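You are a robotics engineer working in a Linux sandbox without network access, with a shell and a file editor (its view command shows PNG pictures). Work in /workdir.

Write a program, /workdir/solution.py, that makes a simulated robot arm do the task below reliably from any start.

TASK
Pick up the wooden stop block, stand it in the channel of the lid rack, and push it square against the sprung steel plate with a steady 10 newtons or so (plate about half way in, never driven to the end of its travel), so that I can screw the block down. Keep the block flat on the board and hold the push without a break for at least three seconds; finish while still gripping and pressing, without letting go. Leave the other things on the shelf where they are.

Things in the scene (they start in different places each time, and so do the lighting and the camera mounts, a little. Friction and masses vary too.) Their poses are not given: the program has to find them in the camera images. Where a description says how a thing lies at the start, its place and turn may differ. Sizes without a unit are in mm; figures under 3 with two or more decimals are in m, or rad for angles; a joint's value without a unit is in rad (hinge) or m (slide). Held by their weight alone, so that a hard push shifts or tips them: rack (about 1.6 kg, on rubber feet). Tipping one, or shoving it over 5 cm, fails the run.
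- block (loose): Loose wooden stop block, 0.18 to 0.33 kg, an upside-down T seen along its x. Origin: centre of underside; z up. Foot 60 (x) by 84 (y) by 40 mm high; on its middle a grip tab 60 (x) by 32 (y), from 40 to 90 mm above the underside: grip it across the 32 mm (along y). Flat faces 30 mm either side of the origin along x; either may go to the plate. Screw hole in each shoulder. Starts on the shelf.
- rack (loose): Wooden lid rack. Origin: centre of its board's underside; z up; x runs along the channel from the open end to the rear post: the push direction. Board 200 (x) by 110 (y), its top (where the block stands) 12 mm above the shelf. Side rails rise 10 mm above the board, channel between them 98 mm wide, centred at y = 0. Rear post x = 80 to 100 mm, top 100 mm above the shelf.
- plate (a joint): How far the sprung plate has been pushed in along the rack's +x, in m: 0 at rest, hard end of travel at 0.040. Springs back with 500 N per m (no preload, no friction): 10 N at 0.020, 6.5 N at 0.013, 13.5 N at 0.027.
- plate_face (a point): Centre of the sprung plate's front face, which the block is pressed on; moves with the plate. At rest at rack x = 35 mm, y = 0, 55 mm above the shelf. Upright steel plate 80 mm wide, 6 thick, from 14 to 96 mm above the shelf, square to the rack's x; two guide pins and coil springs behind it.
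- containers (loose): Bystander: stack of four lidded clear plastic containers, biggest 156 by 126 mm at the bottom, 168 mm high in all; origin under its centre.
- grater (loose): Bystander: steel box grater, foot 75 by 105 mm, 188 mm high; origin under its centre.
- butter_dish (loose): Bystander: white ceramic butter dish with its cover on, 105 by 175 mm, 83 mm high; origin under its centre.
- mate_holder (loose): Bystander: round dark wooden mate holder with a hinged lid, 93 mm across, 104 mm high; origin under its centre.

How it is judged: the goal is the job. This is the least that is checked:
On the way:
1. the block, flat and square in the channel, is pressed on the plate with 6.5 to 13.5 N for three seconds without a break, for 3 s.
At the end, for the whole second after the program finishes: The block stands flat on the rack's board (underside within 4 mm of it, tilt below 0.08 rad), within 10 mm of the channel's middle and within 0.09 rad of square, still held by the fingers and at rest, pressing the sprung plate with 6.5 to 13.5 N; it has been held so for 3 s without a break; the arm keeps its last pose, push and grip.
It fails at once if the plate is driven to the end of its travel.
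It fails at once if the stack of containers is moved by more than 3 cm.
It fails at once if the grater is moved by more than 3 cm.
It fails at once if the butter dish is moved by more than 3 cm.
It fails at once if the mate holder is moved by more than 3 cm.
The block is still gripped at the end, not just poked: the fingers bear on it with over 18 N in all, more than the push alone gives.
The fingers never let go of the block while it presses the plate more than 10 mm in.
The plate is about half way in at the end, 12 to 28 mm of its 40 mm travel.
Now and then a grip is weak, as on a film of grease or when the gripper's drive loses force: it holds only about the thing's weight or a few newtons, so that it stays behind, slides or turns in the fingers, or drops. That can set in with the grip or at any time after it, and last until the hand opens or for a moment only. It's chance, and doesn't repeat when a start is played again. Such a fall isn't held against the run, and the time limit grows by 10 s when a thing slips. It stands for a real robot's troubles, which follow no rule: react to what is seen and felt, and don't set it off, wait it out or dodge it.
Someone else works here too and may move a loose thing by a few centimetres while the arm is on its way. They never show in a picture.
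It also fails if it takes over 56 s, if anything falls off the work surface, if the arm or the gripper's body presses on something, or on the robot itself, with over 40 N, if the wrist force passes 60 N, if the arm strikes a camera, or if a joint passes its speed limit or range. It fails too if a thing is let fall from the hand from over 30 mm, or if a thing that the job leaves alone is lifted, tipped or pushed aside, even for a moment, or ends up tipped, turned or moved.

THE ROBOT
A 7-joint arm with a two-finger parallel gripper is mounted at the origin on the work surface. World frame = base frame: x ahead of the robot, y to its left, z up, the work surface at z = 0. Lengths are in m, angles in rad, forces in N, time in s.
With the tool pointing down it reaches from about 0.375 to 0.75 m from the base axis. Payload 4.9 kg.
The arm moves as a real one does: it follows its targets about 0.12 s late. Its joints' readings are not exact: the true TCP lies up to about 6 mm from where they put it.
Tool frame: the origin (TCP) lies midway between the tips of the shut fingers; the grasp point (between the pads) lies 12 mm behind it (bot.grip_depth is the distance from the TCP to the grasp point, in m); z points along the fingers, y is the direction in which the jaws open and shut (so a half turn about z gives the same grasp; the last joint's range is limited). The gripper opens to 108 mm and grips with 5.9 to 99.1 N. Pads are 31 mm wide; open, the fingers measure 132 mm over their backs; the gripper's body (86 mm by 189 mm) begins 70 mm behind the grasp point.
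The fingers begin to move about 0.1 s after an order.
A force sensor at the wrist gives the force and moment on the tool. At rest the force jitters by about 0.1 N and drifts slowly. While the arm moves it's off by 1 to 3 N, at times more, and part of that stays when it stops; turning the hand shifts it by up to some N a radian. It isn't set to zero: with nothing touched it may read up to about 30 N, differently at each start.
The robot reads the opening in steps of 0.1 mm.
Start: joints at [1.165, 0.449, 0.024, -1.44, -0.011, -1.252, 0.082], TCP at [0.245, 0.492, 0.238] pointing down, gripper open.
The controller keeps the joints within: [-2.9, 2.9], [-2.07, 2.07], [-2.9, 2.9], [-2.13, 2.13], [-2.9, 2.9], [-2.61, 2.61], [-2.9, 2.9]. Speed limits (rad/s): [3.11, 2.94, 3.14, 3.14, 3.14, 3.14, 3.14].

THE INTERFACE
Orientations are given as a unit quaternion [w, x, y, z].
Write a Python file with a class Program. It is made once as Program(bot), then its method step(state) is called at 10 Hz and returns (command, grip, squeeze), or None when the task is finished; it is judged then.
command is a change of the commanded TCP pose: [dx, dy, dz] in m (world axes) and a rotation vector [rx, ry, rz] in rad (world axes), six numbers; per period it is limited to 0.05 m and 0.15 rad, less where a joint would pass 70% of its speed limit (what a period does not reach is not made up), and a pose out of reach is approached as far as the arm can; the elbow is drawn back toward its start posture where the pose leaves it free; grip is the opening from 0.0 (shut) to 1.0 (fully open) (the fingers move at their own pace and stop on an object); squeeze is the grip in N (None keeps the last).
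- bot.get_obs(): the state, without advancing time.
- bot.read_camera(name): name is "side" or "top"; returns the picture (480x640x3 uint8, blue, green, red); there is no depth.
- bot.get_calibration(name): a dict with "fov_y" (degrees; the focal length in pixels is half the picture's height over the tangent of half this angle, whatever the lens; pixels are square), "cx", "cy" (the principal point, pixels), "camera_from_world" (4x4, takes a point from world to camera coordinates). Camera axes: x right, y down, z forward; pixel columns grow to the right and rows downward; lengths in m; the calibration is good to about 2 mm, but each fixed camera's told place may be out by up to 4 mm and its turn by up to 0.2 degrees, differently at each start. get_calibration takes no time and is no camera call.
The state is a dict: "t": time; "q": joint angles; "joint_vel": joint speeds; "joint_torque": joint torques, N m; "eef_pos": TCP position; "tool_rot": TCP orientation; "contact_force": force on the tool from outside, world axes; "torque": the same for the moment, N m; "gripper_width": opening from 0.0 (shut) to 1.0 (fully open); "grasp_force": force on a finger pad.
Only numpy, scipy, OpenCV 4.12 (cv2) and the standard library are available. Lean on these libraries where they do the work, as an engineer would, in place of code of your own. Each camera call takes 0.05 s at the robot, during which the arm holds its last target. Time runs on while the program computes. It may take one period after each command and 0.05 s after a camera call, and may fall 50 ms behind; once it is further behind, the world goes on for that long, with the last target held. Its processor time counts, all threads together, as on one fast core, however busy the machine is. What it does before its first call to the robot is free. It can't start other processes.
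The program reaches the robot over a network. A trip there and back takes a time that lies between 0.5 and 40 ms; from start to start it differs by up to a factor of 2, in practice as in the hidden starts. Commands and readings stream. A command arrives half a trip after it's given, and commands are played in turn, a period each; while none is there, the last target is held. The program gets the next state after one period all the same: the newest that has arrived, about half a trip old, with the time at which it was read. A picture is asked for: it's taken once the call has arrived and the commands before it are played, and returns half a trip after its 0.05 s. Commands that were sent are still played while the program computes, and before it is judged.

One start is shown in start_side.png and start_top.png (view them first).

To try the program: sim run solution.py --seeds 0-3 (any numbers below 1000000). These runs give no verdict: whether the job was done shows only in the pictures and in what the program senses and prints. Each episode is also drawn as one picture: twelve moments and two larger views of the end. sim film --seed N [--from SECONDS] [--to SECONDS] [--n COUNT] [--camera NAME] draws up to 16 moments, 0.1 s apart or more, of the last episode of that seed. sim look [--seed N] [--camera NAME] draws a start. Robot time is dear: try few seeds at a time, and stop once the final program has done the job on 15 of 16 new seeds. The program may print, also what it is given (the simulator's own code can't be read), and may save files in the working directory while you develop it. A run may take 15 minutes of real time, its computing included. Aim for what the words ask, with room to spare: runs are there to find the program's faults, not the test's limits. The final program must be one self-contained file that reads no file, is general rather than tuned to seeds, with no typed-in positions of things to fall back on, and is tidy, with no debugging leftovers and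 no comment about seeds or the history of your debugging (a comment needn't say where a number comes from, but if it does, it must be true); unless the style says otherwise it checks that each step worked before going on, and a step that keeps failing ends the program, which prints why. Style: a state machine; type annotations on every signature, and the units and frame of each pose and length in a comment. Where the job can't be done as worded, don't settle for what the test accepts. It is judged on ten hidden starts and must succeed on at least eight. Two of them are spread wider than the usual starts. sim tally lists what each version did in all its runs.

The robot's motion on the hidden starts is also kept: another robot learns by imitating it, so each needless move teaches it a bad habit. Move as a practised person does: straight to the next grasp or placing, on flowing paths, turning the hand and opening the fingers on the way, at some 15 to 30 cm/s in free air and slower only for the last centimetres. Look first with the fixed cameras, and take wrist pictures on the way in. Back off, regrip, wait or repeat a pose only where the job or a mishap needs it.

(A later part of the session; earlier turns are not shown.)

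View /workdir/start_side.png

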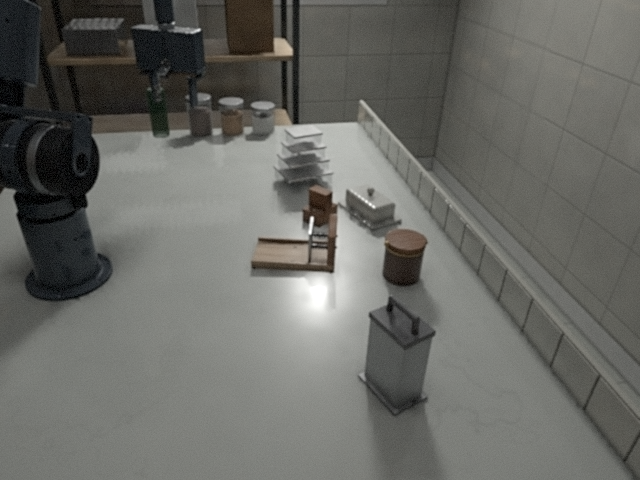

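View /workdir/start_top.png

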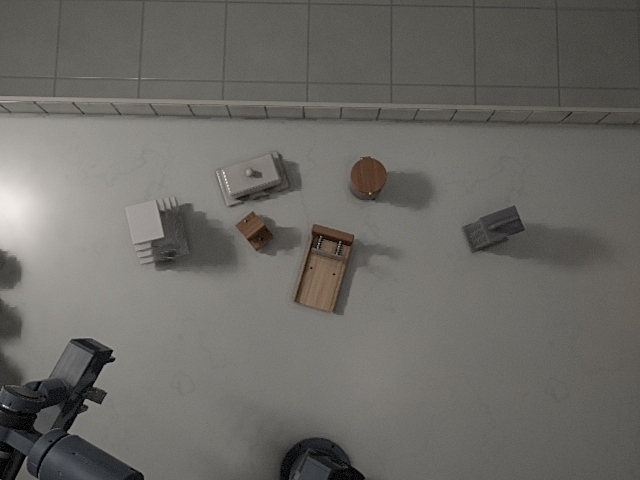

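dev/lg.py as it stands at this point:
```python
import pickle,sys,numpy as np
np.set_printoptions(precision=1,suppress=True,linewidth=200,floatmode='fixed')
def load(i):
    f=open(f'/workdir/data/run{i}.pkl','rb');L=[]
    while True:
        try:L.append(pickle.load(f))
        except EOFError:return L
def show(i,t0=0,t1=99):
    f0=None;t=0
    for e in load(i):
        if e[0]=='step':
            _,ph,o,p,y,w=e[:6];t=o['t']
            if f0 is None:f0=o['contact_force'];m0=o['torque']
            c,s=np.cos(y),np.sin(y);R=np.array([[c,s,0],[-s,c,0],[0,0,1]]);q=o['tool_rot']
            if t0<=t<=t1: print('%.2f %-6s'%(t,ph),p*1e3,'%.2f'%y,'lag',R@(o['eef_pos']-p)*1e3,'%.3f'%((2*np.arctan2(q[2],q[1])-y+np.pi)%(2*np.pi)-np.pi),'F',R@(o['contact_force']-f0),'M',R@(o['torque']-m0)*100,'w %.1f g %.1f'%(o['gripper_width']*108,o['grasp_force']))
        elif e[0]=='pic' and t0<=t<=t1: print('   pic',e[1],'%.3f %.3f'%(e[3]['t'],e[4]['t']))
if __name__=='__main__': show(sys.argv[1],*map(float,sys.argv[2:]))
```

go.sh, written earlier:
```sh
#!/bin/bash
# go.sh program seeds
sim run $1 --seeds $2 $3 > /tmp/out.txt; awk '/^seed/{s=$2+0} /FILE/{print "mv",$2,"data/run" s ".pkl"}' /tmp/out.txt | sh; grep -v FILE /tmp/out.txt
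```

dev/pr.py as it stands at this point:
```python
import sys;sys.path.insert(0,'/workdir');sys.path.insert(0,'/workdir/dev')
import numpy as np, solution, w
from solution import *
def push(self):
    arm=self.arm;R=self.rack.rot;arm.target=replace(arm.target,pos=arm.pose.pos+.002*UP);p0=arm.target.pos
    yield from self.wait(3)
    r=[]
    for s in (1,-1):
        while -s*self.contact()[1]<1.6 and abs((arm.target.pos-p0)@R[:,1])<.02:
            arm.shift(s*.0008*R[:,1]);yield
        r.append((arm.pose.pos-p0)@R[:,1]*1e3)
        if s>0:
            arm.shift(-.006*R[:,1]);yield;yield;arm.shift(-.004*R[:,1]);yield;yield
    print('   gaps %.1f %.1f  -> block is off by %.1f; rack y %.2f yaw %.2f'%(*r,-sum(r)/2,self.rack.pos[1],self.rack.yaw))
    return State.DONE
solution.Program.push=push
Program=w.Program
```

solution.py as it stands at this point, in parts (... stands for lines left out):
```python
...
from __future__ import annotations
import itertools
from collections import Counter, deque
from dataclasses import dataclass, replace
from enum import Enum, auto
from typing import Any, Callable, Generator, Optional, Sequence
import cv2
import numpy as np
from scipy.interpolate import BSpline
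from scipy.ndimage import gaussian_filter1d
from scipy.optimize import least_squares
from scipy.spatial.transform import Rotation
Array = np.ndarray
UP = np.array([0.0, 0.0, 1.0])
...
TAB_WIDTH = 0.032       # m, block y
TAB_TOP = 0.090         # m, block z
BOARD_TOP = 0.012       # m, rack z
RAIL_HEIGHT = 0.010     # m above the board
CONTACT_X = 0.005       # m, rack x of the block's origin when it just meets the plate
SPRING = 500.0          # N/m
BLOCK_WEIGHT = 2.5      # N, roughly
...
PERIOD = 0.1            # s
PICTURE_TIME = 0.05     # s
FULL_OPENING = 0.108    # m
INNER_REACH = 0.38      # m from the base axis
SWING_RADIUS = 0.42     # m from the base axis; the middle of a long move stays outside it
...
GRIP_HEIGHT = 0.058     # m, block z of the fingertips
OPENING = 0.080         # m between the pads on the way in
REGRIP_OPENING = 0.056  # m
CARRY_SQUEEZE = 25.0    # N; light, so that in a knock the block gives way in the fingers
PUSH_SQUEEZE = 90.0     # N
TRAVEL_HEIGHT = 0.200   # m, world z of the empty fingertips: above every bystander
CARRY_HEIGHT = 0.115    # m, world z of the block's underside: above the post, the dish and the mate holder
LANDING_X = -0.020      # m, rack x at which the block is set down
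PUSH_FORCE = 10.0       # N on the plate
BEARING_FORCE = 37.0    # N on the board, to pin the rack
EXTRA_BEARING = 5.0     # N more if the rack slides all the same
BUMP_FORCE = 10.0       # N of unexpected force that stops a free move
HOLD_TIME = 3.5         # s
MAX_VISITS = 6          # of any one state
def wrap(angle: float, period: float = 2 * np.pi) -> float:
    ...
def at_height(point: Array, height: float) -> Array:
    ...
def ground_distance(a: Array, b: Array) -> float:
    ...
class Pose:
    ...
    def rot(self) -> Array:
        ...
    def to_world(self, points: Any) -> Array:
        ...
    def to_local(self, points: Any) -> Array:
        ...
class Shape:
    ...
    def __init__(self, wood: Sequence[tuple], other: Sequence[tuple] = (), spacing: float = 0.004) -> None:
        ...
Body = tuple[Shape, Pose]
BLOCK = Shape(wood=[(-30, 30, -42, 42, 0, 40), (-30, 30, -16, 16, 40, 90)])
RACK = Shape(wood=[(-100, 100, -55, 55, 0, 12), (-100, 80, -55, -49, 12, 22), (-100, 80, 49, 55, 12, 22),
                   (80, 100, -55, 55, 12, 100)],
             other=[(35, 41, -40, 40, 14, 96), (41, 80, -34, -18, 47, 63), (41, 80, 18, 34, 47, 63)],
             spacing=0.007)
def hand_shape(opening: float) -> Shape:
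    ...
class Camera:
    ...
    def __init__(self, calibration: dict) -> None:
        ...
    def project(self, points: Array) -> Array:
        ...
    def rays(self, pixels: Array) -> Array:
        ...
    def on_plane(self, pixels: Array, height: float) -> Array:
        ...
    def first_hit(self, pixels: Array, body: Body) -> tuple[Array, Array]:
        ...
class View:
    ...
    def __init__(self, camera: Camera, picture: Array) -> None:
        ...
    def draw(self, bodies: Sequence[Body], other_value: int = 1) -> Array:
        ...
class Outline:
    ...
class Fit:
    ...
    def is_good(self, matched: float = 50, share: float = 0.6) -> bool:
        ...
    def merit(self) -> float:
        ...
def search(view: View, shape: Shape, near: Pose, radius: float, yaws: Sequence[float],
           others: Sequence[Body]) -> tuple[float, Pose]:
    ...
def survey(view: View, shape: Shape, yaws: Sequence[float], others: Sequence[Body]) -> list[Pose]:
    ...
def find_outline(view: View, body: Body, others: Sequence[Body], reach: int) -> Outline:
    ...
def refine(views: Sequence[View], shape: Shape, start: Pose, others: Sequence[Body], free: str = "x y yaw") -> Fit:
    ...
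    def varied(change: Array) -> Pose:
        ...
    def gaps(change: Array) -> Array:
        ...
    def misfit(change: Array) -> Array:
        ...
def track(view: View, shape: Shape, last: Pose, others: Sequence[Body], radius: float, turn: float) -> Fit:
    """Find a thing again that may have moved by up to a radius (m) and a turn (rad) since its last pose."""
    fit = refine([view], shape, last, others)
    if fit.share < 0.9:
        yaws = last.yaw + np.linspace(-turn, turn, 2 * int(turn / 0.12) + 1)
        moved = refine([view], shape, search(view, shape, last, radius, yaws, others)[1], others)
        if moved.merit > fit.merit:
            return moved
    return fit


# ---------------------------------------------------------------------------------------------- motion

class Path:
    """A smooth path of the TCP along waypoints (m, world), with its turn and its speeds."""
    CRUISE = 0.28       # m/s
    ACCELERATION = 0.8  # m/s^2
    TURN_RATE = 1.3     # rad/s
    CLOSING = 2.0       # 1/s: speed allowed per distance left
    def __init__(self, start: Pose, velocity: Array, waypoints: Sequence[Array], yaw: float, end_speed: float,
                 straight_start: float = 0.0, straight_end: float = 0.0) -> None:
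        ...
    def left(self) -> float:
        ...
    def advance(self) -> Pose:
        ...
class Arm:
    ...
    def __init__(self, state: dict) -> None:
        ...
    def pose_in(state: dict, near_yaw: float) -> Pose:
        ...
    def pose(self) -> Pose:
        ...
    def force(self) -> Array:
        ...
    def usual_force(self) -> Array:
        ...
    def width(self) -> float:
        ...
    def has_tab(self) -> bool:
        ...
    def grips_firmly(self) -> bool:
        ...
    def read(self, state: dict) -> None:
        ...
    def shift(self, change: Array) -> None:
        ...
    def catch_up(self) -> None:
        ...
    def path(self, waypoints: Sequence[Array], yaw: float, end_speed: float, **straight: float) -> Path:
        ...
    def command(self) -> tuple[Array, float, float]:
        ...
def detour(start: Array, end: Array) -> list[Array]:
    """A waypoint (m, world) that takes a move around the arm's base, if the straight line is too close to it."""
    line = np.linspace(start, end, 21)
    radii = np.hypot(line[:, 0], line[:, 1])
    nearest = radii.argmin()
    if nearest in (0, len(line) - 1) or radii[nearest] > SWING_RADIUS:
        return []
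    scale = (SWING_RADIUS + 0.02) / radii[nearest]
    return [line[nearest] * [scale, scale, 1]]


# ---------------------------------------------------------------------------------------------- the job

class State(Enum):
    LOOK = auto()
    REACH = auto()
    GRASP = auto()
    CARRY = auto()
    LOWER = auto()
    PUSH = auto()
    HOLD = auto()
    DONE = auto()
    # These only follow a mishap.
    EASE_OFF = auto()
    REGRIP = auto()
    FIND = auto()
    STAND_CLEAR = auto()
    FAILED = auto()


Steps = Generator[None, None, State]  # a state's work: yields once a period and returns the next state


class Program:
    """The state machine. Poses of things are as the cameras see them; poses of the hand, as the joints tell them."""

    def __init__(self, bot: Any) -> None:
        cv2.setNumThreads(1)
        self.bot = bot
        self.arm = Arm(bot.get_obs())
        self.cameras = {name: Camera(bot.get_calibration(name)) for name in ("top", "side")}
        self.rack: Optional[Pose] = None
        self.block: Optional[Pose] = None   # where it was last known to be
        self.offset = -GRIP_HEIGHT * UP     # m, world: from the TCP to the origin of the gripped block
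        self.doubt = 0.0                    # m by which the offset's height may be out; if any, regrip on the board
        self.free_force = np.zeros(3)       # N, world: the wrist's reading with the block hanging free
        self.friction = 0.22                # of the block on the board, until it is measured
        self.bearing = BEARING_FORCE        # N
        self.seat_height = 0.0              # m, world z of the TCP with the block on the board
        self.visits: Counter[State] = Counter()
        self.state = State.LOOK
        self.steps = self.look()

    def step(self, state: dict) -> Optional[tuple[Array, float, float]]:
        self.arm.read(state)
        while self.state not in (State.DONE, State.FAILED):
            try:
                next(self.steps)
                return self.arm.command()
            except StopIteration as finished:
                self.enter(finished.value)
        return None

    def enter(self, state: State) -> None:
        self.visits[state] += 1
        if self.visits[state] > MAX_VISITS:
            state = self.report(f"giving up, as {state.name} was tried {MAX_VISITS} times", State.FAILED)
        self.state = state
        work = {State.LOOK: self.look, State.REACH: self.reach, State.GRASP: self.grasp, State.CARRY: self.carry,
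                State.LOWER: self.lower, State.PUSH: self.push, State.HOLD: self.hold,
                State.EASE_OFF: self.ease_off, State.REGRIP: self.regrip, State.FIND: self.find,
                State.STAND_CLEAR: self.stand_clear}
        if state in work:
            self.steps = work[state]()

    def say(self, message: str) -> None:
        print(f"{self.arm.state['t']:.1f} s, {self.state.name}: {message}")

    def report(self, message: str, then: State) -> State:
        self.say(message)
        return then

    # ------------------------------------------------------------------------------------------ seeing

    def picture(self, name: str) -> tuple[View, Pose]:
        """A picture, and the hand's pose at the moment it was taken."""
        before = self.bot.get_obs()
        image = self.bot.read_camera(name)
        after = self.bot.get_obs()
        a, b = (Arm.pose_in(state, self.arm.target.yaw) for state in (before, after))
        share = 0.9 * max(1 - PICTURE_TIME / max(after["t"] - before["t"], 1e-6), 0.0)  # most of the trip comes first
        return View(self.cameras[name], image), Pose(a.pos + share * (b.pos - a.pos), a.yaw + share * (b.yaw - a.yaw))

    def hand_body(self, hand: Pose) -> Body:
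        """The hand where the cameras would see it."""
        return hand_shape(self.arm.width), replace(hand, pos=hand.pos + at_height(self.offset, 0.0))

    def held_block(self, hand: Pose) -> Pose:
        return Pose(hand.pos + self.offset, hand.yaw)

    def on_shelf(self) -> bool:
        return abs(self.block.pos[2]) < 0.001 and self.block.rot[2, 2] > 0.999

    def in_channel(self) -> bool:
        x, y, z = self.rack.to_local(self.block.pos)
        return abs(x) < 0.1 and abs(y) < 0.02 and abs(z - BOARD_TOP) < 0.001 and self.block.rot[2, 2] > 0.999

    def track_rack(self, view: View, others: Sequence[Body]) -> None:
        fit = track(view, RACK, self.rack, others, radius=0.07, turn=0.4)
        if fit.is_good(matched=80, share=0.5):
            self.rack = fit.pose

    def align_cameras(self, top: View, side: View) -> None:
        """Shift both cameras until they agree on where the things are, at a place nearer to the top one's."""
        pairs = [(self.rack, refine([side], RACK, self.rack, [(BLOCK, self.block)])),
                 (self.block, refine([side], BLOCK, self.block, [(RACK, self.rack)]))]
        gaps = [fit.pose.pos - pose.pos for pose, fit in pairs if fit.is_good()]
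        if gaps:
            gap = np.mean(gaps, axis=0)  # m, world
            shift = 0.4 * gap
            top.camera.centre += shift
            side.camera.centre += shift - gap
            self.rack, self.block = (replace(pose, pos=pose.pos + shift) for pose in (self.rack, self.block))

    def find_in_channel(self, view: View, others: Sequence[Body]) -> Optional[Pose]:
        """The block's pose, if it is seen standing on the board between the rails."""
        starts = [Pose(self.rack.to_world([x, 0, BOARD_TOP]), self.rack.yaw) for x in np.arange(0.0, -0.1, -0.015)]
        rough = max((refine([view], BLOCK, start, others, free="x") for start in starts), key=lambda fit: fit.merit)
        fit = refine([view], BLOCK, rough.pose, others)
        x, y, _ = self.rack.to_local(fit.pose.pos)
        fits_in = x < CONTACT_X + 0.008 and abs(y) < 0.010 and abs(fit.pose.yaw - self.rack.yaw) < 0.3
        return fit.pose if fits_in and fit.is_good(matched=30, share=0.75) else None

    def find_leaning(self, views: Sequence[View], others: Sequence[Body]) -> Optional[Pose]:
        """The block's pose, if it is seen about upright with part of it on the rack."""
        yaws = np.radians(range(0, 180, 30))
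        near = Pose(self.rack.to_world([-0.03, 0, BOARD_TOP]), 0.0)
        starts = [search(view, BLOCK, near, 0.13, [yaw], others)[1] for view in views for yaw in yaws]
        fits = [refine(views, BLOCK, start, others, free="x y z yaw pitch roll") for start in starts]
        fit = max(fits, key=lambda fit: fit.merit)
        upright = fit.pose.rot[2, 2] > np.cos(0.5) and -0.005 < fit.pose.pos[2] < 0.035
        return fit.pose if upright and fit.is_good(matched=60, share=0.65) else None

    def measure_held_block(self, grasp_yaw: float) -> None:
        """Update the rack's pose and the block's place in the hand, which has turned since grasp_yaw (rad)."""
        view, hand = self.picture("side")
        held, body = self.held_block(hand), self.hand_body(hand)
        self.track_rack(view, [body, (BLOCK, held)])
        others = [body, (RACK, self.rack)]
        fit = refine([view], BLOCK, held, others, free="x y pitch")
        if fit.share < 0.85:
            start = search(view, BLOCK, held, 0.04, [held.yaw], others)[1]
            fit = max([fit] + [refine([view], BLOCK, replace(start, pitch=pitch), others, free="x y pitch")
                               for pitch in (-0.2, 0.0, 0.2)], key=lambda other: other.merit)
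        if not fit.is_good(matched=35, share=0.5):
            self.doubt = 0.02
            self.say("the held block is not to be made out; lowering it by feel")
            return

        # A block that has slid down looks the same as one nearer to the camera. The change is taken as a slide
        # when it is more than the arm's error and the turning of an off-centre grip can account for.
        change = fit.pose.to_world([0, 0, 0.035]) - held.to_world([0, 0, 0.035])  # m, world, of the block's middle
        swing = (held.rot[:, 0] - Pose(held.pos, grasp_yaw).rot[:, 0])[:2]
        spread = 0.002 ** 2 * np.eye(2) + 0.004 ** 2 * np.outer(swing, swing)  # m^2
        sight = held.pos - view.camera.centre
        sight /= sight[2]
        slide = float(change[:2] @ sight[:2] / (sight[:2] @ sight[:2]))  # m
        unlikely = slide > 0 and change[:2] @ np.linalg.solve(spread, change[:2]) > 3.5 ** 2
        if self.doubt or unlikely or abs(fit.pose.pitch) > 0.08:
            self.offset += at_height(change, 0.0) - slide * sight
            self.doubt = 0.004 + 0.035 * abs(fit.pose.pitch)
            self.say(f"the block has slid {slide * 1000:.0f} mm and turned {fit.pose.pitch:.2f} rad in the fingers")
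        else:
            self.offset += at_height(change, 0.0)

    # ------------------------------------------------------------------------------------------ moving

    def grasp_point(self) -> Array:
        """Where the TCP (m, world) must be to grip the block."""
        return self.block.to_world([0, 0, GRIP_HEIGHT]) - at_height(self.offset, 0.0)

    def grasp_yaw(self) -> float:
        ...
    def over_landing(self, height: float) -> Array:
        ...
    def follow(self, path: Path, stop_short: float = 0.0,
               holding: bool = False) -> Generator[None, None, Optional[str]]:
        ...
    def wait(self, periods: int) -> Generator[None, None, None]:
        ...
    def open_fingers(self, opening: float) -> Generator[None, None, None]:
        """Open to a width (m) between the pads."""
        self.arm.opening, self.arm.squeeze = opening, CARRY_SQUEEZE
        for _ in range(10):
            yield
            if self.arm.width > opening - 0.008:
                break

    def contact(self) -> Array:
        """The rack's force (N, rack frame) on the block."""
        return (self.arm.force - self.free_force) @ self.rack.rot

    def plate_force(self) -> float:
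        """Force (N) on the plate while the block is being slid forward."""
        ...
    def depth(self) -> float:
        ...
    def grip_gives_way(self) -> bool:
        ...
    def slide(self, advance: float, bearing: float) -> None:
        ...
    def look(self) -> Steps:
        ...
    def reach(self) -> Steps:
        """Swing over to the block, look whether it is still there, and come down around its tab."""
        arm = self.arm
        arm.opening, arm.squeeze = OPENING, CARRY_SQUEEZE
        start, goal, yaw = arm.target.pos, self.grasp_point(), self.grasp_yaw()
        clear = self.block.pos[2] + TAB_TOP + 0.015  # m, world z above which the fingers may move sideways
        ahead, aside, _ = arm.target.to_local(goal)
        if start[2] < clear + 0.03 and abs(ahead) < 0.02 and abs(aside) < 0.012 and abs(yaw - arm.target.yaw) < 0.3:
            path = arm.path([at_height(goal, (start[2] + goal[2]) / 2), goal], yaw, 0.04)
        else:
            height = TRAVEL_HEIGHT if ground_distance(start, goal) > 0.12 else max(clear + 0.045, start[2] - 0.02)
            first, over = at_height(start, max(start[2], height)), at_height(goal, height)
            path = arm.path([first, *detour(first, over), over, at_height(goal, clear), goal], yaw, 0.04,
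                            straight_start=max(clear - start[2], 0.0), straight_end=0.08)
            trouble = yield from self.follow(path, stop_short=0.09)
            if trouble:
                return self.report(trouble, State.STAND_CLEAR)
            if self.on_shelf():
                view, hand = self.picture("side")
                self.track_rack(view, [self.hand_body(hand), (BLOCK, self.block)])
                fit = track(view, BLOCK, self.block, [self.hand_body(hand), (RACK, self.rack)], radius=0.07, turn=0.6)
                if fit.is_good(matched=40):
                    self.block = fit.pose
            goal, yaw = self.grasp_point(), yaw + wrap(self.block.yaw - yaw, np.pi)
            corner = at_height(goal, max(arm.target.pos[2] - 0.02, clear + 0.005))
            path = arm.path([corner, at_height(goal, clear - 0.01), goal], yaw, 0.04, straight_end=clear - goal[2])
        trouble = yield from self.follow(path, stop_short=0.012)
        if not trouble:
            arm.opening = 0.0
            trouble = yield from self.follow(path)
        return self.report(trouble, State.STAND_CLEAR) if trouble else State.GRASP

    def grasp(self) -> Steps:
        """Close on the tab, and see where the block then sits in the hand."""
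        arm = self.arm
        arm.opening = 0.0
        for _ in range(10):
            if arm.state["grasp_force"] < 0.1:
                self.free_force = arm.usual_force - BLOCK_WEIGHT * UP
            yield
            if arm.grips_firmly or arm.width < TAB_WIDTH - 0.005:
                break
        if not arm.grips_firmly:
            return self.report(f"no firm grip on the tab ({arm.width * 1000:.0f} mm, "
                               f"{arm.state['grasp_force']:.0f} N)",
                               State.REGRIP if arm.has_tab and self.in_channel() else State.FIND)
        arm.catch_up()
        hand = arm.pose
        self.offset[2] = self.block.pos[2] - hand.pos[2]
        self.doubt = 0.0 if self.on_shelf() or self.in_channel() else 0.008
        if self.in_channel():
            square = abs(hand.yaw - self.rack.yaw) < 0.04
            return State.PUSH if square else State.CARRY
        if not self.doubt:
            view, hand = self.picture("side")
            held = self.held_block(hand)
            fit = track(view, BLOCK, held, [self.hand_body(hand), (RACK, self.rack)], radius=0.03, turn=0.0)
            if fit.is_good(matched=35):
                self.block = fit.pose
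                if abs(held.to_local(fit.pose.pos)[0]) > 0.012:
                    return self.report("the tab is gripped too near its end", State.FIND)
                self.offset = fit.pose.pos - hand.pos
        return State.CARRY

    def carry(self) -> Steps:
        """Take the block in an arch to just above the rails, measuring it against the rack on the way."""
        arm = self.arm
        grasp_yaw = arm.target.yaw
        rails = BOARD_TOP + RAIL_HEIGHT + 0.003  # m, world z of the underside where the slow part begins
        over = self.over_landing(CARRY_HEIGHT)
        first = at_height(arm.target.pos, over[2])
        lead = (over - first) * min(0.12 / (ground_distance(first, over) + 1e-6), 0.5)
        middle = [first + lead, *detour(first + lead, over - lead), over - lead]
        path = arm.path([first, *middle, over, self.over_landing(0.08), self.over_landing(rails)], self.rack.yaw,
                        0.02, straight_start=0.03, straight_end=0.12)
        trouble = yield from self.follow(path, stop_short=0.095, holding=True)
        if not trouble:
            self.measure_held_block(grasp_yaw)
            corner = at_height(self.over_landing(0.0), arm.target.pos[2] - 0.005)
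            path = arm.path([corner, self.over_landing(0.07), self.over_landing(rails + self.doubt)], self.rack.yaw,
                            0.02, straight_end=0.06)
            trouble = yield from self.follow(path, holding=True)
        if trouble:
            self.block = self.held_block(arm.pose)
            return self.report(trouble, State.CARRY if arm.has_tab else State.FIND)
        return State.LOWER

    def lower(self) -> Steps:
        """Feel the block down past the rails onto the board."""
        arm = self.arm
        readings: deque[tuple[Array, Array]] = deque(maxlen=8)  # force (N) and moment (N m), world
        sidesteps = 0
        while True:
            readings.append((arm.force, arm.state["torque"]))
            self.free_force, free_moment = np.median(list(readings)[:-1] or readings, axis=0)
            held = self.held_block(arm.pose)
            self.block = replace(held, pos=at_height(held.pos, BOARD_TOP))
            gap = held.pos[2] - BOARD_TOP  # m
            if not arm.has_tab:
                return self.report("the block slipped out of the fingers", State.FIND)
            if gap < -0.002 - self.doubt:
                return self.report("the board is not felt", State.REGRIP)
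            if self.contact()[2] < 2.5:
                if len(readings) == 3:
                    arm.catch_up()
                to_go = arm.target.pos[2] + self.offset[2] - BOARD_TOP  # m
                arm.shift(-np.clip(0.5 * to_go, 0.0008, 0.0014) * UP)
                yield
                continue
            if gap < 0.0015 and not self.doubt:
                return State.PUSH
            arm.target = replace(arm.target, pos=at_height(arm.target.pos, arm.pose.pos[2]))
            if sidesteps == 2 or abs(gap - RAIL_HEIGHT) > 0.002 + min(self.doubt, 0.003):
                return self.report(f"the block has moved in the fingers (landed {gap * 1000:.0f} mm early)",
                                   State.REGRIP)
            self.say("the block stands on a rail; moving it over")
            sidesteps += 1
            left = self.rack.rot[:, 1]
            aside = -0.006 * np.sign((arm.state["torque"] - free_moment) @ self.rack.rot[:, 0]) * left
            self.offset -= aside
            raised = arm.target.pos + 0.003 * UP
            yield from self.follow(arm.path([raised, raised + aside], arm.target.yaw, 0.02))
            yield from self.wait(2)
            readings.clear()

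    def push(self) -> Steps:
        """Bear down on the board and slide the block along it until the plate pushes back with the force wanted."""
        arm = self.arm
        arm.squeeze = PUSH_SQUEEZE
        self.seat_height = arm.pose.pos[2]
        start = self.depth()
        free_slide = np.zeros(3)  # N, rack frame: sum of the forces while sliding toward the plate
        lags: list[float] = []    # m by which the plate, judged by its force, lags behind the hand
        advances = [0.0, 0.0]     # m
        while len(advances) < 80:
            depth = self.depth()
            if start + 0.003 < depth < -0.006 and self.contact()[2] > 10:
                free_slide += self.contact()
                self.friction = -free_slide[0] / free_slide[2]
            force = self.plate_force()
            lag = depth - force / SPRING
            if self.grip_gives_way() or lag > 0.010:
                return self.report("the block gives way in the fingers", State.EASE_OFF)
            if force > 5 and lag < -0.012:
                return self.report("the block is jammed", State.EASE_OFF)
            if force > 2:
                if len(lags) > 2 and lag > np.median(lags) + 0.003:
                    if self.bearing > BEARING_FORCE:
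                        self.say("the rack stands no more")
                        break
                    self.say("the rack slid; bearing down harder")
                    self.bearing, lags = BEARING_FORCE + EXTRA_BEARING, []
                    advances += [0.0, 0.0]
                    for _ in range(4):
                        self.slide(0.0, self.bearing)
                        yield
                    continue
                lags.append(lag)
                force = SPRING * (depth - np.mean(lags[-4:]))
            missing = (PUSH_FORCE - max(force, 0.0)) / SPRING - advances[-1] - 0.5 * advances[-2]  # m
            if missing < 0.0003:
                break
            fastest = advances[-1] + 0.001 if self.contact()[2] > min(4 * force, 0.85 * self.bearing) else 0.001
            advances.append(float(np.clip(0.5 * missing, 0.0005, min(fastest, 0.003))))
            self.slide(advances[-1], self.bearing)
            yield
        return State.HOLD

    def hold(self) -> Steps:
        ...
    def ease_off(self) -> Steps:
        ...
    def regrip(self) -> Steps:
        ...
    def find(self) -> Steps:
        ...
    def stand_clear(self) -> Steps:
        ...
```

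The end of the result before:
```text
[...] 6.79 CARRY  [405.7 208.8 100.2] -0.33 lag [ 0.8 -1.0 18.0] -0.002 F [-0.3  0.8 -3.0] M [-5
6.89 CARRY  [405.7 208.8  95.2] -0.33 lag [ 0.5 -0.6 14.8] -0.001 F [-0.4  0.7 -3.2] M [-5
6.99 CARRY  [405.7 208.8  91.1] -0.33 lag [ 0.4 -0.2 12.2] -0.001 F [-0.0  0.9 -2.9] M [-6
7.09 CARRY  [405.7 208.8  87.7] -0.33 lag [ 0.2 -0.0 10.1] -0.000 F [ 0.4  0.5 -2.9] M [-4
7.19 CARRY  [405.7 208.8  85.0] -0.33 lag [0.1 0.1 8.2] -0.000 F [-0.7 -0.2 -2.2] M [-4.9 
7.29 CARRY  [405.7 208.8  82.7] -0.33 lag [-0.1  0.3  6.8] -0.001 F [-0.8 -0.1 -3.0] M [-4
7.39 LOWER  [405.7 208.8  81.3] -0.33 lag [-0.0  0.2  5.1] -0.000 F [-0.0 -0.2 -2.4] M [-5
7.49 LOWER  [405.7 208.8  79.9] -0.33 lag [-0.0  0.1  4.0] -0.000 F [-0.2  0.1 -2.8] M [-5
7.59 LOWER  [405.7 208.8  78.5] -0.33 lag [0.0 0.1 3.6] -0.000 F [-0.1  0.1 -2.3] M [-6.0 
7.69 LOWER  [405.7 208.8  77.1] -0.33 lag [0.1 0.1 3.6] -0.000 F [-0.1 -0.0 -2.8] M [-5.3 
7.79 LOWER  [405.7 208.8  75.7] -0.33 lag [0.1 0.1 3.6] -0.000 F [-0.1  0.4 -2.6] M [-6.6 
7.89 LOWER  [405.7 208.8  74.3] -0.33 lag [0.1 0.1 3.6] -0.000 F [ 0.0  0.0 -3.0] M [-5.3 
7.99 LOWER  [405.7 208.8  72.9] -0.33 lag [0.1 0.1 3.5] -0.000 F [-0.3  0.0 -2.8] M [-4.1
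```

```bash
cd /workdir; cat > dev/q.py <<'E'
import sys;sys.path.insert(0,'dev')
from lg import *
np.set_printoptions(precision=2)
for i in sys.argv[1:]:
    O=[e[2] for e in load(i) if e[0]=='step'];V=np.abs([o['joint_vel'] for o in O]);k=V.max(1).argmax();Q=np.array([o['q'] for o in O])
    print(i,'vmax',V.max(0),'t',O[k]['t'],O[k]['eef_pos'],O[k]['q'],'\n   range',Q.min(0),Q.max(0),'rmin',min(np.hypot(*o['eef_pos'][:2]) for o in O))
E
python3 dev/q.py 12 16 19 20 17 p6 p8; python3 dev/lg.py 21 3.5 6.2 | cut -c1-150; python3 dev/lg.py 12 0 3 | cut -c1-80
```

```text
12 vmax [0.73 0.35 0.25 0.40 0.11 0.53 1.72] t 5.7083 [0.47 0.09 0.17] [ 0.47  0.44 -0.27 -1.70  0.13 -1.02  0.11] 
   range [ 0.03  0.30 -0.32 -1.91 -0.01 -1.25 -1.05] [ 1.17  0.67  0.02 -1.44  0.15 -0.73  0.80] rmin 0.44995432860206064
16 vmax [0.63 0.34 0.29 0.47 0.12 0.57 1.48] t 6.1083 [ 0.53 -0.03  0.17] [ 0.26  0.58 -0.37 -1.50  0.22 -1.10 -0.21] 
   range [-0.09  0.24 -0.37 -1.88 -0.01 -1.25 -1.88] [ 1.17  0.72  0.02 -1.37  0.23 -0.71  0.27] rmin 0.41775013569013003
19 vmax [0.68 0.44 0.32 0.42 0.24 0.57 0.39] t 3.05 [ 0.43 -0.14  0.20] [ 0.14  0.44 -0.51 -1.69  0.24 -1.08  0.69] 
   range [-0.17  0.28 -0.51 -1.82 -0.04 -1.25  0.07] [ 1.17  0.64  0.08 -1.44  0.28 -0.74  0.99] rmin 0.4122023851169842
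20 vmax [0.69 0.46 0.36 0.43 0.29 0.61 0.28] t 3.0083 [ 0.42 -0.14  0.20] [ 0.12  0.42 -0.49 -1.71  0.22 -1.07  0.46] 
   range [-0.14  0.27 -0.49 -1.90 -0.04 -1.25  0.06] [ 1.17  0.64  0.07 -1.44  0.27 -0.70  0.49] rmin 0.4109229011733824
17 vmax [0.60 0.37 0.23 0.24 0.10 0.54 0.36] t 5.3 [ 0.47 -0.11  0.17] [ 0.06  0.46 -0.30 -1.68  0.15 -1.03 -0.16] 
   range [-0.21  0.42 -0.30 -1.78 -0.01 -1.25 -0.25] [ 1.17  0.65  0.02 -1.44  0.15 -0.79  0.08] rmin 0.466303899123015
p6 vmax [0.62 0.40 0.35 0.24 0.18 0.51 1.26] t 4.9833 [0.51 0.03 0.17] [ 0.20  0.46 -0.10 -1.63  0.05 -1.05  0.57] 
   range [-0.25  0.42 -0.36 -1.73 -0.01 -1.25 -0.16] [ 1.17  0.72  0.02 -1.44  0.23 -0.82  1.18] rmin 0.5065291815013604
p8 vmax [0.59 0.36 0.34 0.40 0.14 0.57 1.08] t 1.625 [0.38 0.25 0.21] [ 0.72  0.31 -0.07 -1.74  0.02 -1.09 -0.83] 
   range [-0.09  0.31 -0.42 -1.98 -0.01 -1.25 -1.60] [ 1.17  0.60  0.02 -1.44  0.23 -0.69  0.08] rmin 0.4115436347024944
3.50 GRASP  [595.2 220.7  58.0] -0.19 lag [-0.1 -0.3 -0.6] -0.000 F [ 0.0 -0.6  0.4] M [-15.5   1.0  21.6] w 36.1 g 0.2
   pic side 3.600 3.675
3.60 CARRY  [595.2 220.7  62.4] -0.19 lag [-0.1 -0.1 -4.9] -0.000 F [ 0.1  0.1 -2.0] M [-8.4 -0.5 18.2] w 32.1 g 25.0
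3.77 CARRY  [595.2 220.4  74.8] -0.19 lag [ -0.1   0.5 -16.9] -0.000 F [-0.3 -0.1 -2.9] M [-4.1  0.8 20.9] w 32.1 g 25.0
3.88 CARRY  [594.9 218.8  95.1] -0.19 lag [ -0.5   1.5 -34.7] 0.001 F [-0.2 -0.2 -3.7] M [-5.0 -2.2 20.6] w 32.1 g 25.0
3.98 CARRY  [593.9 214.1 121.9] -0.19 lag [ -1.1   5.9 -52.2] 0.008 F [-0.4  0.6 -2.3] M [-2.4  0.9 21.0] w 32.1 g 25.0
4.08 CARRY  [592.0 204.3 147.0] -0.20 lag [ -0.7  15.1 -59.5] 0.017 F [-0.6 -1.0 -2.6] M [ 2.7 -3.4 19.8] w 32.1 g 25.0
4.17 CARRY  [589.3 190.7 163.1] -0.21 lag [ -0.7  25.6 -51.4] 0.022 F [ 0.6 -0.1 -2.2] M [ 5.7 -0.1 20.4] w 32.1 g 25.0
4.28 CARRY  [586.0 174.1 171.1] -0.22 lag [ -0.7  35.2 -33.7] 0.024 F [ 3.1  0.4 -2.4] M [  7.3 -35.2  18.9] w 32.1 g 25.0
4.38 CARRY  [581.7 152.5 172.5] -0.23 lag [ -1.0  45.5 -14.9] 0.027 F [-0.2  1.4 -0.1] M [ 4.2  3.3 21.1] w 32.1 g 25.0
4.47 CARRY  [576.3 125.4 172.5] -0.25 lag [-2.1 57.3 -3.8] 0.034 F [ 1.0 -0.4 -1.7] M [ 8.1  2.4 20.6] w 32.1 g 25.0
4.58 CARRY  [570.9  97.9 172.5] -0.27 lag [-4.2 63.4 -0.7] 0.039 F [-0.6  1.4 -1.4] M [ 5.6  1.8 19.1] w 32.1 g 25.0
4.67 CARRY  [565.4  70.5 172.5] -0.29 lag [-5.9 65.5 -0.6] 0.042 F [-0.4  1.0 -3.3] M [ 0.5  1.8 20.4] w 32.1 g 25.0
4.78 CARRY  [560.0  43.0 172.5] -0.30 lag [-7.1 65.4 -0.4] 0.043 F [ 0.1 -0.8 -0.9] M [-3.5 -1.1 21.5] w 32.1 g 25.0
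4.88 CARRY  [554.5  15.5 172.5] -0.32 lag [-8.2 65.2 -0.2] 0.043 F [-0.8  1.3 -2.3] M [-4.2 -0.7 22.8] w 32.1 g 25.0
4.97 CARRY  [549.1 -11.9 172.5] -0.34 lag [-9.4 65.0 -0.1] 0.043 F [-0.0  1.1 -1.9] M [-4.5 -1.7 21.7] w 32.1 g 25.0
5.08 CARRY  [543.6 -39.4 172.5] -0.36 lag [-10.6  64.9  -0.1] 0.041 F [-0.1  1.4 -1.5] M [-4.0 -0.4 22.0] w 32.1 g 25.0
5.17 CARRY  [538.2 -66.8 172.5] -0.37 lag [-11.7  64.7  -0.1] 0.040 F [ 0.3  0.9 -3.1] M [-4.5 -0.2 22.9] w 32.1 g 25.0
5.28 CARRY  [532.7 -94.3 172.5] -0.39 lag [-12.7  64.6  -0.1] 0.037 F [-0.3  0.3 -4.3] M [-4.6  0.3 23.5] w 32.1 g 25.0
5.38 CARRY  [ 527.3 -121.8  172.5] -0.40 lag [-13.6  64.5  -0.1] 0.033 F [ 0.1  0.9 -0.9] M [-3.1  1.6 24.0] w 32.1 g 25.0
5.47 CARRY  [ 521.8 -149.2  172.5] -0.41 lag [-14.3  64.3  -0.1] 0.028 F [ 0.3  2.5 -1.2] M [-3.6 -0.7 23.5] w 32.1 g 25.0
5.58 CARRY  [ 516.4 -176.7  172.3] -0.42 lag [-14.8  64.3   0.1] 0.022 F [-1.6  0.6 -2.2] M [-3.6 -2.9 23.9] w 32.1 g 25.0
5.67 CARRY  [ 511.5 -201.0  169.9] -0.42 lag [-14.4  61.1   2.8] 0.011 F [ 0.2  1.1 -1.3] M [-5.3 -0.2 23.8] w 32.1 g 25.0
5.78 CARRY  [ 508.3 -217.2  164.4] -0.42 lag [-11.8  49.6   8.4] 0.002 F [ 3.2 -0.2 -3.0] M [-9.2 -1.4 25.1] w 32.1 g 25.0
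   pic side 5.875 5.950
5.88 CARRY  [ 507.7 -216.4  157.7] -0.42 lag [-5.5 23.8 13.5] -0.003 F [ 1.5 -1.5 -2.0] M [-16.3  -5.2  23.9] w 32.1 g 25.0
6.05 CARRY  [ 507.4 -216.1  143.7] -0.42 lag [-0.4 -1.9 20.8] -0.008 F [-0.7 -2.6 -2.8] M [-29.1   4.3  25.9] w 32.1 g 25.0
6.15 CARRY  [ 507.4 -216.1  130.7] -0.41 lag [ 1.0 -1.1 29.5] -0.004 F [-0.4  0.2 -0.6] M [-1.5 -2.2 26.1] w 32.1 g 25.0
   pic top 0.000 0.067
   pic side 0.067 0.150
0.00 REACH  [247.1 488.5 238.1] 1.11 lag [2.5 3.6 0.3] 0.000 F [0.0 0.0 0.0] M [
0.44 REACH  [252.9 477.6 237.4] 1.11 lag [ 9.6 13.7  1.1] 0.002 F [ 0.1  0.1 -0.
0.54 REACH  [262.6 459.7 236.1] 1.10 lag [20.3 28.9  2.4] 0.006 F [0.4 1.2 0.1] 
0.64 REACH  [275.5 435.8 234.3] 1.10 lag [30.2 44.0  3.1] 0.011 F [0.9 1.6 0.7] 
0.74 REACH  [288.8 411.2 232.4] 1.09 lag [36.0 52.9  3.9] 0.014 F [ 1.1  1.5 -0.
0.84 REACH  [302.0 386.6 230.5] 1.09 lag [38.1 56.2  4.7] 0.017 F [0.7 2.3 0.1] 
0.94 REACH  [315.3 362.1 228.5] 1.08 lag [38.1 56.7  5.4] 0.017 F [-0.2 -0.3  0.
1.04 REACH  [328.6 337.5 226.4] 1.07 lag [37.6 56.8  5.8] 0.018 F [0.3 1.5 0.6] 
1.14 REACH  [341.8 312.9 224.3] 1.06 lag [37.1 57.2  6.0] 0.020 F [ 0.1  0.0 -0.
1.24 REACH  [355.1 288.4 222.0] 1.05 lag [36.6 57.5  6.2] 0.021 F [-0.6 -0.6 -2.
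1.34 REACH  [368.3 263.8 219.7] 1.04 lag [36.0 57.9  6.4] 0.022 F [ 0.6 -0.4 -0.
1.44 REACH  [381.6 239.3 217.3] 1.03 lag [35.4 58.3  6.6] 0.022 F [ 1.0 -0.3  1.
1.54 REACH  [394.8 214.7 214.7] 1.03 lag [34.8 58.7  6.9] 0.023 F [0.2 1.8 0.5] 
1.64 REACH  [408.0 190.2 212.0] 1.02 lag [34.2 59.0  7.2] 0.023 F [-1.1  0.4  0.
1.74 REACH  [421.3 165.7 209.1] 1.01 lag [33.7 59.4  8.1] 0.023 F [-1.0  1.8  0.
1.84 REACH  [434.5 141.2 206.1] 1.00 lag [33.1 59.6  8.8] 0.023 F [-0.1  0.0  0.
1.94 REACH  [447.7 116.7 202.8] 0.99 lag [31.9 60.3  8.8] 0.022 F [1.3 0.9 0.8] 
2.04 REACH  [460.9  92.3 199.3] 0.98 lag [31.2 60.7  9.3] 0.021 F [ 0.9 -0.4  1.
2.14 REACH  [474.0  67.9 195.4] 0.97 lag [30.7 60.9 10.1] 0.020 F [ 1.0  0.1 -0.
2.24 REACH  [487.2  43.5 191.1] 0.96 lag [30.2 61.1 11.0] 0.019 F [ 1.0 -0.1 -1.
2.34 REACH  [500.3  19.2 186.2] 0.95 lag [29.6 61.2 12.2] 0.018 F [-0.5 -0.6 -1.
2.44 REACH  [513.3  -4.8 180.4] 0.95 lag [28.6 60.8 14.1] 0.015 F [-0.5  0.9 -1.
2.54 REACH  [525.9 -28.2 173.0] 0.94 lag [27.7 60.0 16.9] 0.012 F [0.0 0.1 0.3] 
2.64 REACH  [535.2 -45.5 164.7] 0.94 lag [24.2 53.1 19.8] 0.009 F [0.5 1.5 0.1] 
2.74 REACH  [539.8 -54.0 156.0] 0.94 lag [16.6 37.7 21.8] 0.004 F [-1.0  0.4  0.
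2.84 REACH  [540.2 -54.8 146.4] 0.94 lag [ 6.7 18.0 23.3] -0.001 F [-0.2 -0.3  0
   pic side 2.942 3.025
2.94 REACH  [540.3 -54.6 132.5] 0.94 lag [-0.0  5.2 28.2] -0.008 F [-1.5 -0.6 -0
```

```bash
cd /workdir; python3 - <<'E'
s=open('solution.py').read()
def rep(a,b):
    global s
    assert a in s,a
    s=s.replace(a,b)
rep("TURN_RATE = 1.3","TURN_RATE = 1.2")
rep("        self.doubt = 0.0                    # m by which the offset's height may be out; if any, regrip on the board\n",
"        self.sag = 0.0                      # m by which the block is seen to have slid down since it was gripped\n        self.askew = False                  # whether it may sit crooked, and so needs a new grip on the board\n")
rep('''            self.doubt = 0.02
''','''            self.askew = True
''')
a=s.index("        unlikely = slide > 0");b=s.index("    # ------------------------------------------------------------------------------------------ moving")
s=s[:a]+'''        unlikely = slide > 0.002 and change[:2] @ np.linalg.solve(spread, change[:2]) > 2.8 ** 2
        self.askew |= abs(fit.pose.pitch) > 0.08
        self.sag = 0.0
        if unlikely or self.askew:
            change -= slide * sight
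            self.sag = slide + 0.03 * abs(fit.pose.pitch)
            self.say(f"the block has slid {slide * 1000:.0f} mm and turned {fit.pose.pitch:.2f} rad in the fingers")
        self.offset += at_height(change, 0.0)

'''+s[b:]
rep("        self.doubt = 0.0 if self.on_shelf() or self.in_channel() else 0.008\n","        self.sag, self.askew = 0.0, not (self.on_shelf() or self.in_channel())\n")
rep("if not self.doubt:\n            view","if self.on_shelf():\n            view")
rep('''            path = arm.path([corner, self.over_landing(0.07), self.over_landing(rails + self.doubt)], self.rack.yaw,
                            0.02, straight_end=0.06)
''','''            end = rails + max(self.sag, 0.0) + (0.008 if self.askew else 0.0)
            path = arm.path([corner, self.over_landing(0.075), self.over_landing(end)], self.rack.yaw, 0.02,
                            straight_end=0.06)
''')
a=s.index("    def lower(self)");b=s.index("    def push(self)")
s=s[:a]+'''    def lower(self) -> Steps:
        """Feel the block down past the rails onto the board."""
        arm = self.arm
        gap, side = yield from self.touch_down()
        for _ in range(2):
            if gap < self.sag + RAIL_HEIGHT - (0.005 if self.sag or self.askew else 0.002):
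                break
            self.say("the block may stand on a rail; moving it over")
            between_rails = yield from self.sidestep(-side)
            earlier, (gap, _) = gap, (yield from self.touch_down())
            if between_rails or gap < earlier - RAIL_HEIGHT / 2:
                break
        held = self.held_block(arm.pose)
        self.block = replace(held, pos=at_height(held.pos, BOARD_TOP))
        if not arm.has_tab:
            return self.report("the block slipped out of the fingers", State.FIND)
        if abs(gap) > 0.0018 or self.askew:
            arm.target = replace(arm.target, pos=at_height(arm.target.pos, arm.pose.pos[2]))
            return self.report(f"the block has moved in the fingers (landed {gap * 1000:.0f} mm early)", State.REGRIP)
        return State.PUSH

'''+s[b:]
rep('''    def contact(self)''','''    def touch_down(self) -> Generator[None, None, tuple[float, float]]:
        """Lower the block slowly until it is felt to land, is lost, or is well past the board.

        Returns how far (m) above the board it should be by then, and the side (+1 or -1, rack y) that touched."""
        arm = self.arm
        readings: deque[tuple[Array, Array]] = deque(maxlen=8)  # force (N) and moment (N m), world
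        while True:
            readings.append((arm.force, arm.state["torque"]))
            self.free_force, free_moment = np.median(list(readings)[:-1] or readings, axis=0)
            gap = float(self.held_block(arm.pose).pos[2] - BOARD_TOP)
            if self.contact()[2] > 2.5 or not arm.has_tab or gap < (-0.012 if self.askew else -0.003):
                return gap, float(np.sign((arm.state["torque"] - free_moment) @ self.rack.rot[:, 0]))
            if len(readings) == 3:
                arm.catch_up()
            to_go = self.held_block(arm.target).pos[2] - BOARD_TOP  # m
            arm.shift(-np.clip(0.5 * to_go, 0.0008, 0.0014) * UP)
            yield

    def sidestep(self, side: float) -> Generator[None, None, bool]:
        """Lift the block a little and move it 7 mm to a side (+1 or -1, rack y).

        If a rail stops it, it is already between the rails: it is then centred, and True is returned."""
        arm = self.arm
        direction, start = side * self.rack.rot[:, 1], arm.pose.pos + 0.002 * UP
        arm.target = replace(arm.target, pos=start)
        yield from self.wait(3)
        blocked = False
        for step in range(8):
            if step < 6:
                arm.shift(0.007 / 6 * direction)
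            yield
            if -side * self.contact()[1] > 2.5:
                blocked = True
                arm.target = replace(arm.target, pos=at_height(arm.pose.pos, start[2]) - 0.006 * direction)
                yield from self.wait(3)
                break
        self.offset -= arm.target.pos - start
        return blocked

    def contact(self)''')
open('solution.py','w').write(s)
E
cat > dev/fi.py <<'E'
# fault injection: the fault is read from data/fault.txt as a python dict keyed by launch order-free hash of the start
import sys;sys.path.insert(0,'/workdir');sys.path.insert(0,'/workdir/dev')
import numpy as np, solution, w
F=eval(open('/workdir/data/fault.txt').read())
class Program(w.Program):
    left=None
    def tamper(s,o,r):
        if r is None: return r
        P=s.P;kind=F['kind']
        if kind=='bias':
            return r
        hit=P.state.name==F['state'] and s.n>=F.get('n',0) and eval(F.get('when','True'),dict(P=P,np=np,o=o,b=P.rack.to_local(o['eef_pos']+P.offset)))
        if s.left is None and hit: s.left=F['len'];print('   FAULT at %.1f'%o['t'],(P.rack.to_local(o['eef_pos']+P.offset)*1e3).round())
        if s.left and P.arm.opening==0:
            s.left-=1
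            if kind=='open': return r[0],F.get('w',.034)/.108,r[2]
            if kind=='weak': return r[0],r[1],5.9
        elif s.left: s.left=0
        return r
if F['kind']=='bias':
    m=solution.Program.measure_held_block
    def mm(self,y):
        m(self,y)
        if self.visits[solution.State.CARRY]==1: self.offset+=self.rack.rot[:,1]*F['dy']
    solution.Program.measure_held_block=mm
E
cat > dev/f.sh <<'E'
#!/bin/bash
echo "$1" > data/fault.txt; echo "=== $1"; dev/go.sh dev/fi.py $2 | grep -v 'printed\|^[0-9]* run' | sed 's/peaks (.*limit)//; s/\[[ 0-9.-]*\] >/ >/g'
E
chmod +x dev/f.sh
dev/f.sh "dict(kind='bias',dy=.010)" 23,24; dev/f.sh "dict(kind='open',state='CARRY',n=10,len=3)" 25,26; dev/f.sh "dict(kind='open',state='HOLD',n=10,len=2)" 27,28;  dev/f.sh "dict(kind='open',state='CARRY',when='abs(b[1])<.01 and b[2]<.09',len=3)" 29,30
```

```text
=== dict(kind='bias',dy=.010)
seed 23: stopped at 18.01 s: the force at the wrist passed 60 N (18.01 s, 0.37 s of it while the program computed)
  : {'wrist_N': 60.34, 'joint_speed': 0.24}; upsets: ['block was moved 27 mm at 1.5 s']
    7.5 s, LOWER: the block may stand on a rail; moving it over
    11.4 s, HOLD: the plate takes 4.2 N
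    17.6 s, HOLD: the push was broken
seed 24: ran (18.44 s, 0.17 s of it while the program computed)
  : {'wrist_N': 48.19, 'joint_speed': 0.53}; upsets: ['block was moved 35 mm at 2.8 s']
    9.0 s, LOWER: the block may stand on a rail; moving it over
    17.1 s, HOLD: held 10.0 N on the plate for 3.5 s, bearing down with 37 N
       0.0 REACH > 4.6 GRASP > 5.0 CARRY > 8.7 LOWER > 11.2 PUSH > 13.4 HOLD > 17.1 DONE
      END rack moved [-0.   0.1] depth 20.7 seen 21.5 (29 0.67) mu 0.217 [-18.1   0.1  36.9]
seed 23 drawn, picture: /workdir/pics/film_94_23.png
seed 24 drawn, picture: /workdir/pics/film_94_24.png
=== dict(kind='open',state='CARRY',n=10,len=3)
seed 25: ran (26.04 s, 3.89 s of it while the program computed)
  : {'wrist_N': 4.08, 'joint_speed': 0.33}
       FAULT at 4.3 [-199.  451.  114.]
    4.8 s, CARRY: the block slipped out of the fingers
    5.5 s, FIND: the block is not to be made out from the side
    7.9 s, LOOK: the block is not to be seen standing upright
    8.7 s, LOOK: the block is not to be seen standing upright
    9.5 s, LOOK: the block is not to be seen standing upright
    13.9 s, GRASP: no firm grip on the tab (23 mm, 0 N)
    15.4 s, FIND: the block is not to be made out from the side
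    17.9 s, LOOK: the block is not to be seen standing upright
    21.5 s, GRASP: no firm grip on the tab (23 mm, 0 N)
    23.0 s, FIND: the block is not to be made out from the side
    24.6 s, STAND_CLEAR: giving up, as LOOK was tried 6 times
       0.0 REACH > 2.9 GRASP > 3.3 CARRY > 4.8 FIND > 5.5 STAND_CLEAR > 7.0 LOOK > 9.5 REACH > 13.6 GRASP > 13.9 FIND > 15.4 STAND_CLEAR > 17.1 LOOK > 17.9 REACH > 21.1 GRASP > 21.5 FIND > 23.0 STAND_CLEAR > 24.6 FAILED
      END rack moved [-0.   0.1] depth -363.2 seen -366.9 (0 0.00) mu 0.220 [-1.   0.7  1.7]
seed 26: stopped at 14.73 s: the force at the wrist passed 60 N (14.73 s, 0.17 s of it while the program computed)
  : {'wrist_N': 63.52, 'joint_speed': 0.43}
       FAULT at 4.5 [118. 258. 115.]
    5.0 s, CARRY: the block slipped out of the fingers
    14.3 s, HOLD: the push was broken
seed 25 drawn, picture: /workdir/pics/film_96_25.png
seed 26 drawn, picture: /workdir/pics/film_96_26.png
=== dict(kind='open',state='HOLD',n=10,len=2)
seed 27: ran (25.31 s, 0.18 s of it while the program computed)
  : {'wrist_N': 46.32, 'joint_speed': 0.24}; upsets: ['block was moved 32 mm at 2.2 s']
       FAULT at 11.6 [27. -0. 11.]
    11.8 s, HOLD: the push was broken
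    15.3 s, PUSH: the block gives way in the fingers
    19.5 s, PUSH: the rack slid; bearing down harder
    20.2 s, PUSH: the rack stands no more
    23.9 s, HOLD: held 7.9 N on the plate for 3.5 s, bearing down with 44 N
       0.0 REACH > 4.1 GRASP > 4.5 CARRY > 7.4 LOWER > 8.6 PUSH > 10.7 HOLD > 11.8 EASE_OFF > 12.8 REGRIP > 13.8 GRASP > 14.2 PUSH > 15.3 EASE_OFF > 16.6 REGRIP > 17.4 GRASP > 17.8 PUSH > 20.2 HOLD > 23.9 DONE
      END rack moved [ 5.  -0.1] depth 20.0 seen 17.5 (24 0.54) mu 0.199 [-17.3  -0.7  43.7]
seed 28: ran (27.09 s, 0.19 s of it while the program computed)
  : {'wrist_N': 59.08, 'joint_speed': 0.19}
       FAULT at 11.4 [25. -1. 12.]
    11.6 s, HOLD: the push was broken
    15.0 s, PUSH: the block gives way in the fingers
    18.4 s, PUSH: the block gives way in the fingers
    25.7 s, HOLD: held 9.9 N on the plate for 3.5 s, bearing down with 40 N
       0.0 REACH > 3.1 GRASP > 3.5 CARRY > 7.2 LOWER > 8.3 PUSH > 10.5 HOLD > 11.6 EASE_OFF > 12.5 REGRIP > 13.6 GRASP > 14.0 PUSH > 15.0 EASE_OFF > 16.2 REGRIP > 16.8 GRASP > 17.2 PUSH > 18.4 EASE_OFF > 19.6 REGRIP > 20.4 GRASP > 20.8 PUSH > 22.0 HOLD > 25.7 DONE
      END rack moved [0. 0.] depth 16.3 seen 15.3 (19 1.00) mu 0.210 [-17.9   1.1  40.2]
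seed 27 drawn, picture: /workdir/pics/film_98_27.png
seed 28 drawn, picture: /workdir/pics/film_98_28.png
=== dict(kind='open',state='CARRY',when='abs(b[1])<.01 and b[2]<.09',len=3)
seed 29: stopped at 6.63 s: the force at the wrist passed 60 N (6.63 s, 0.19 s of it while the program computed)
  : {'wrist_N': 60.59, 'joint_speed': 0.21}
       FAULT at 6.1 [-20.   1.  80.]
seed 30: stopped at 6.77 s: the force at the wrist passed 60 N (6.77 s, 0.18 s of it while the program computed)
  : {'wrist_N': 64.7, 'joint_speed': 0.37}
       FAULT at 6.3 [-19.   1.  79.]
seed 29 drawn, picture: /workdir/pics/film_100_29.png
seed 30 drawn, picture: /workdir/pics/film_100_30.png
```

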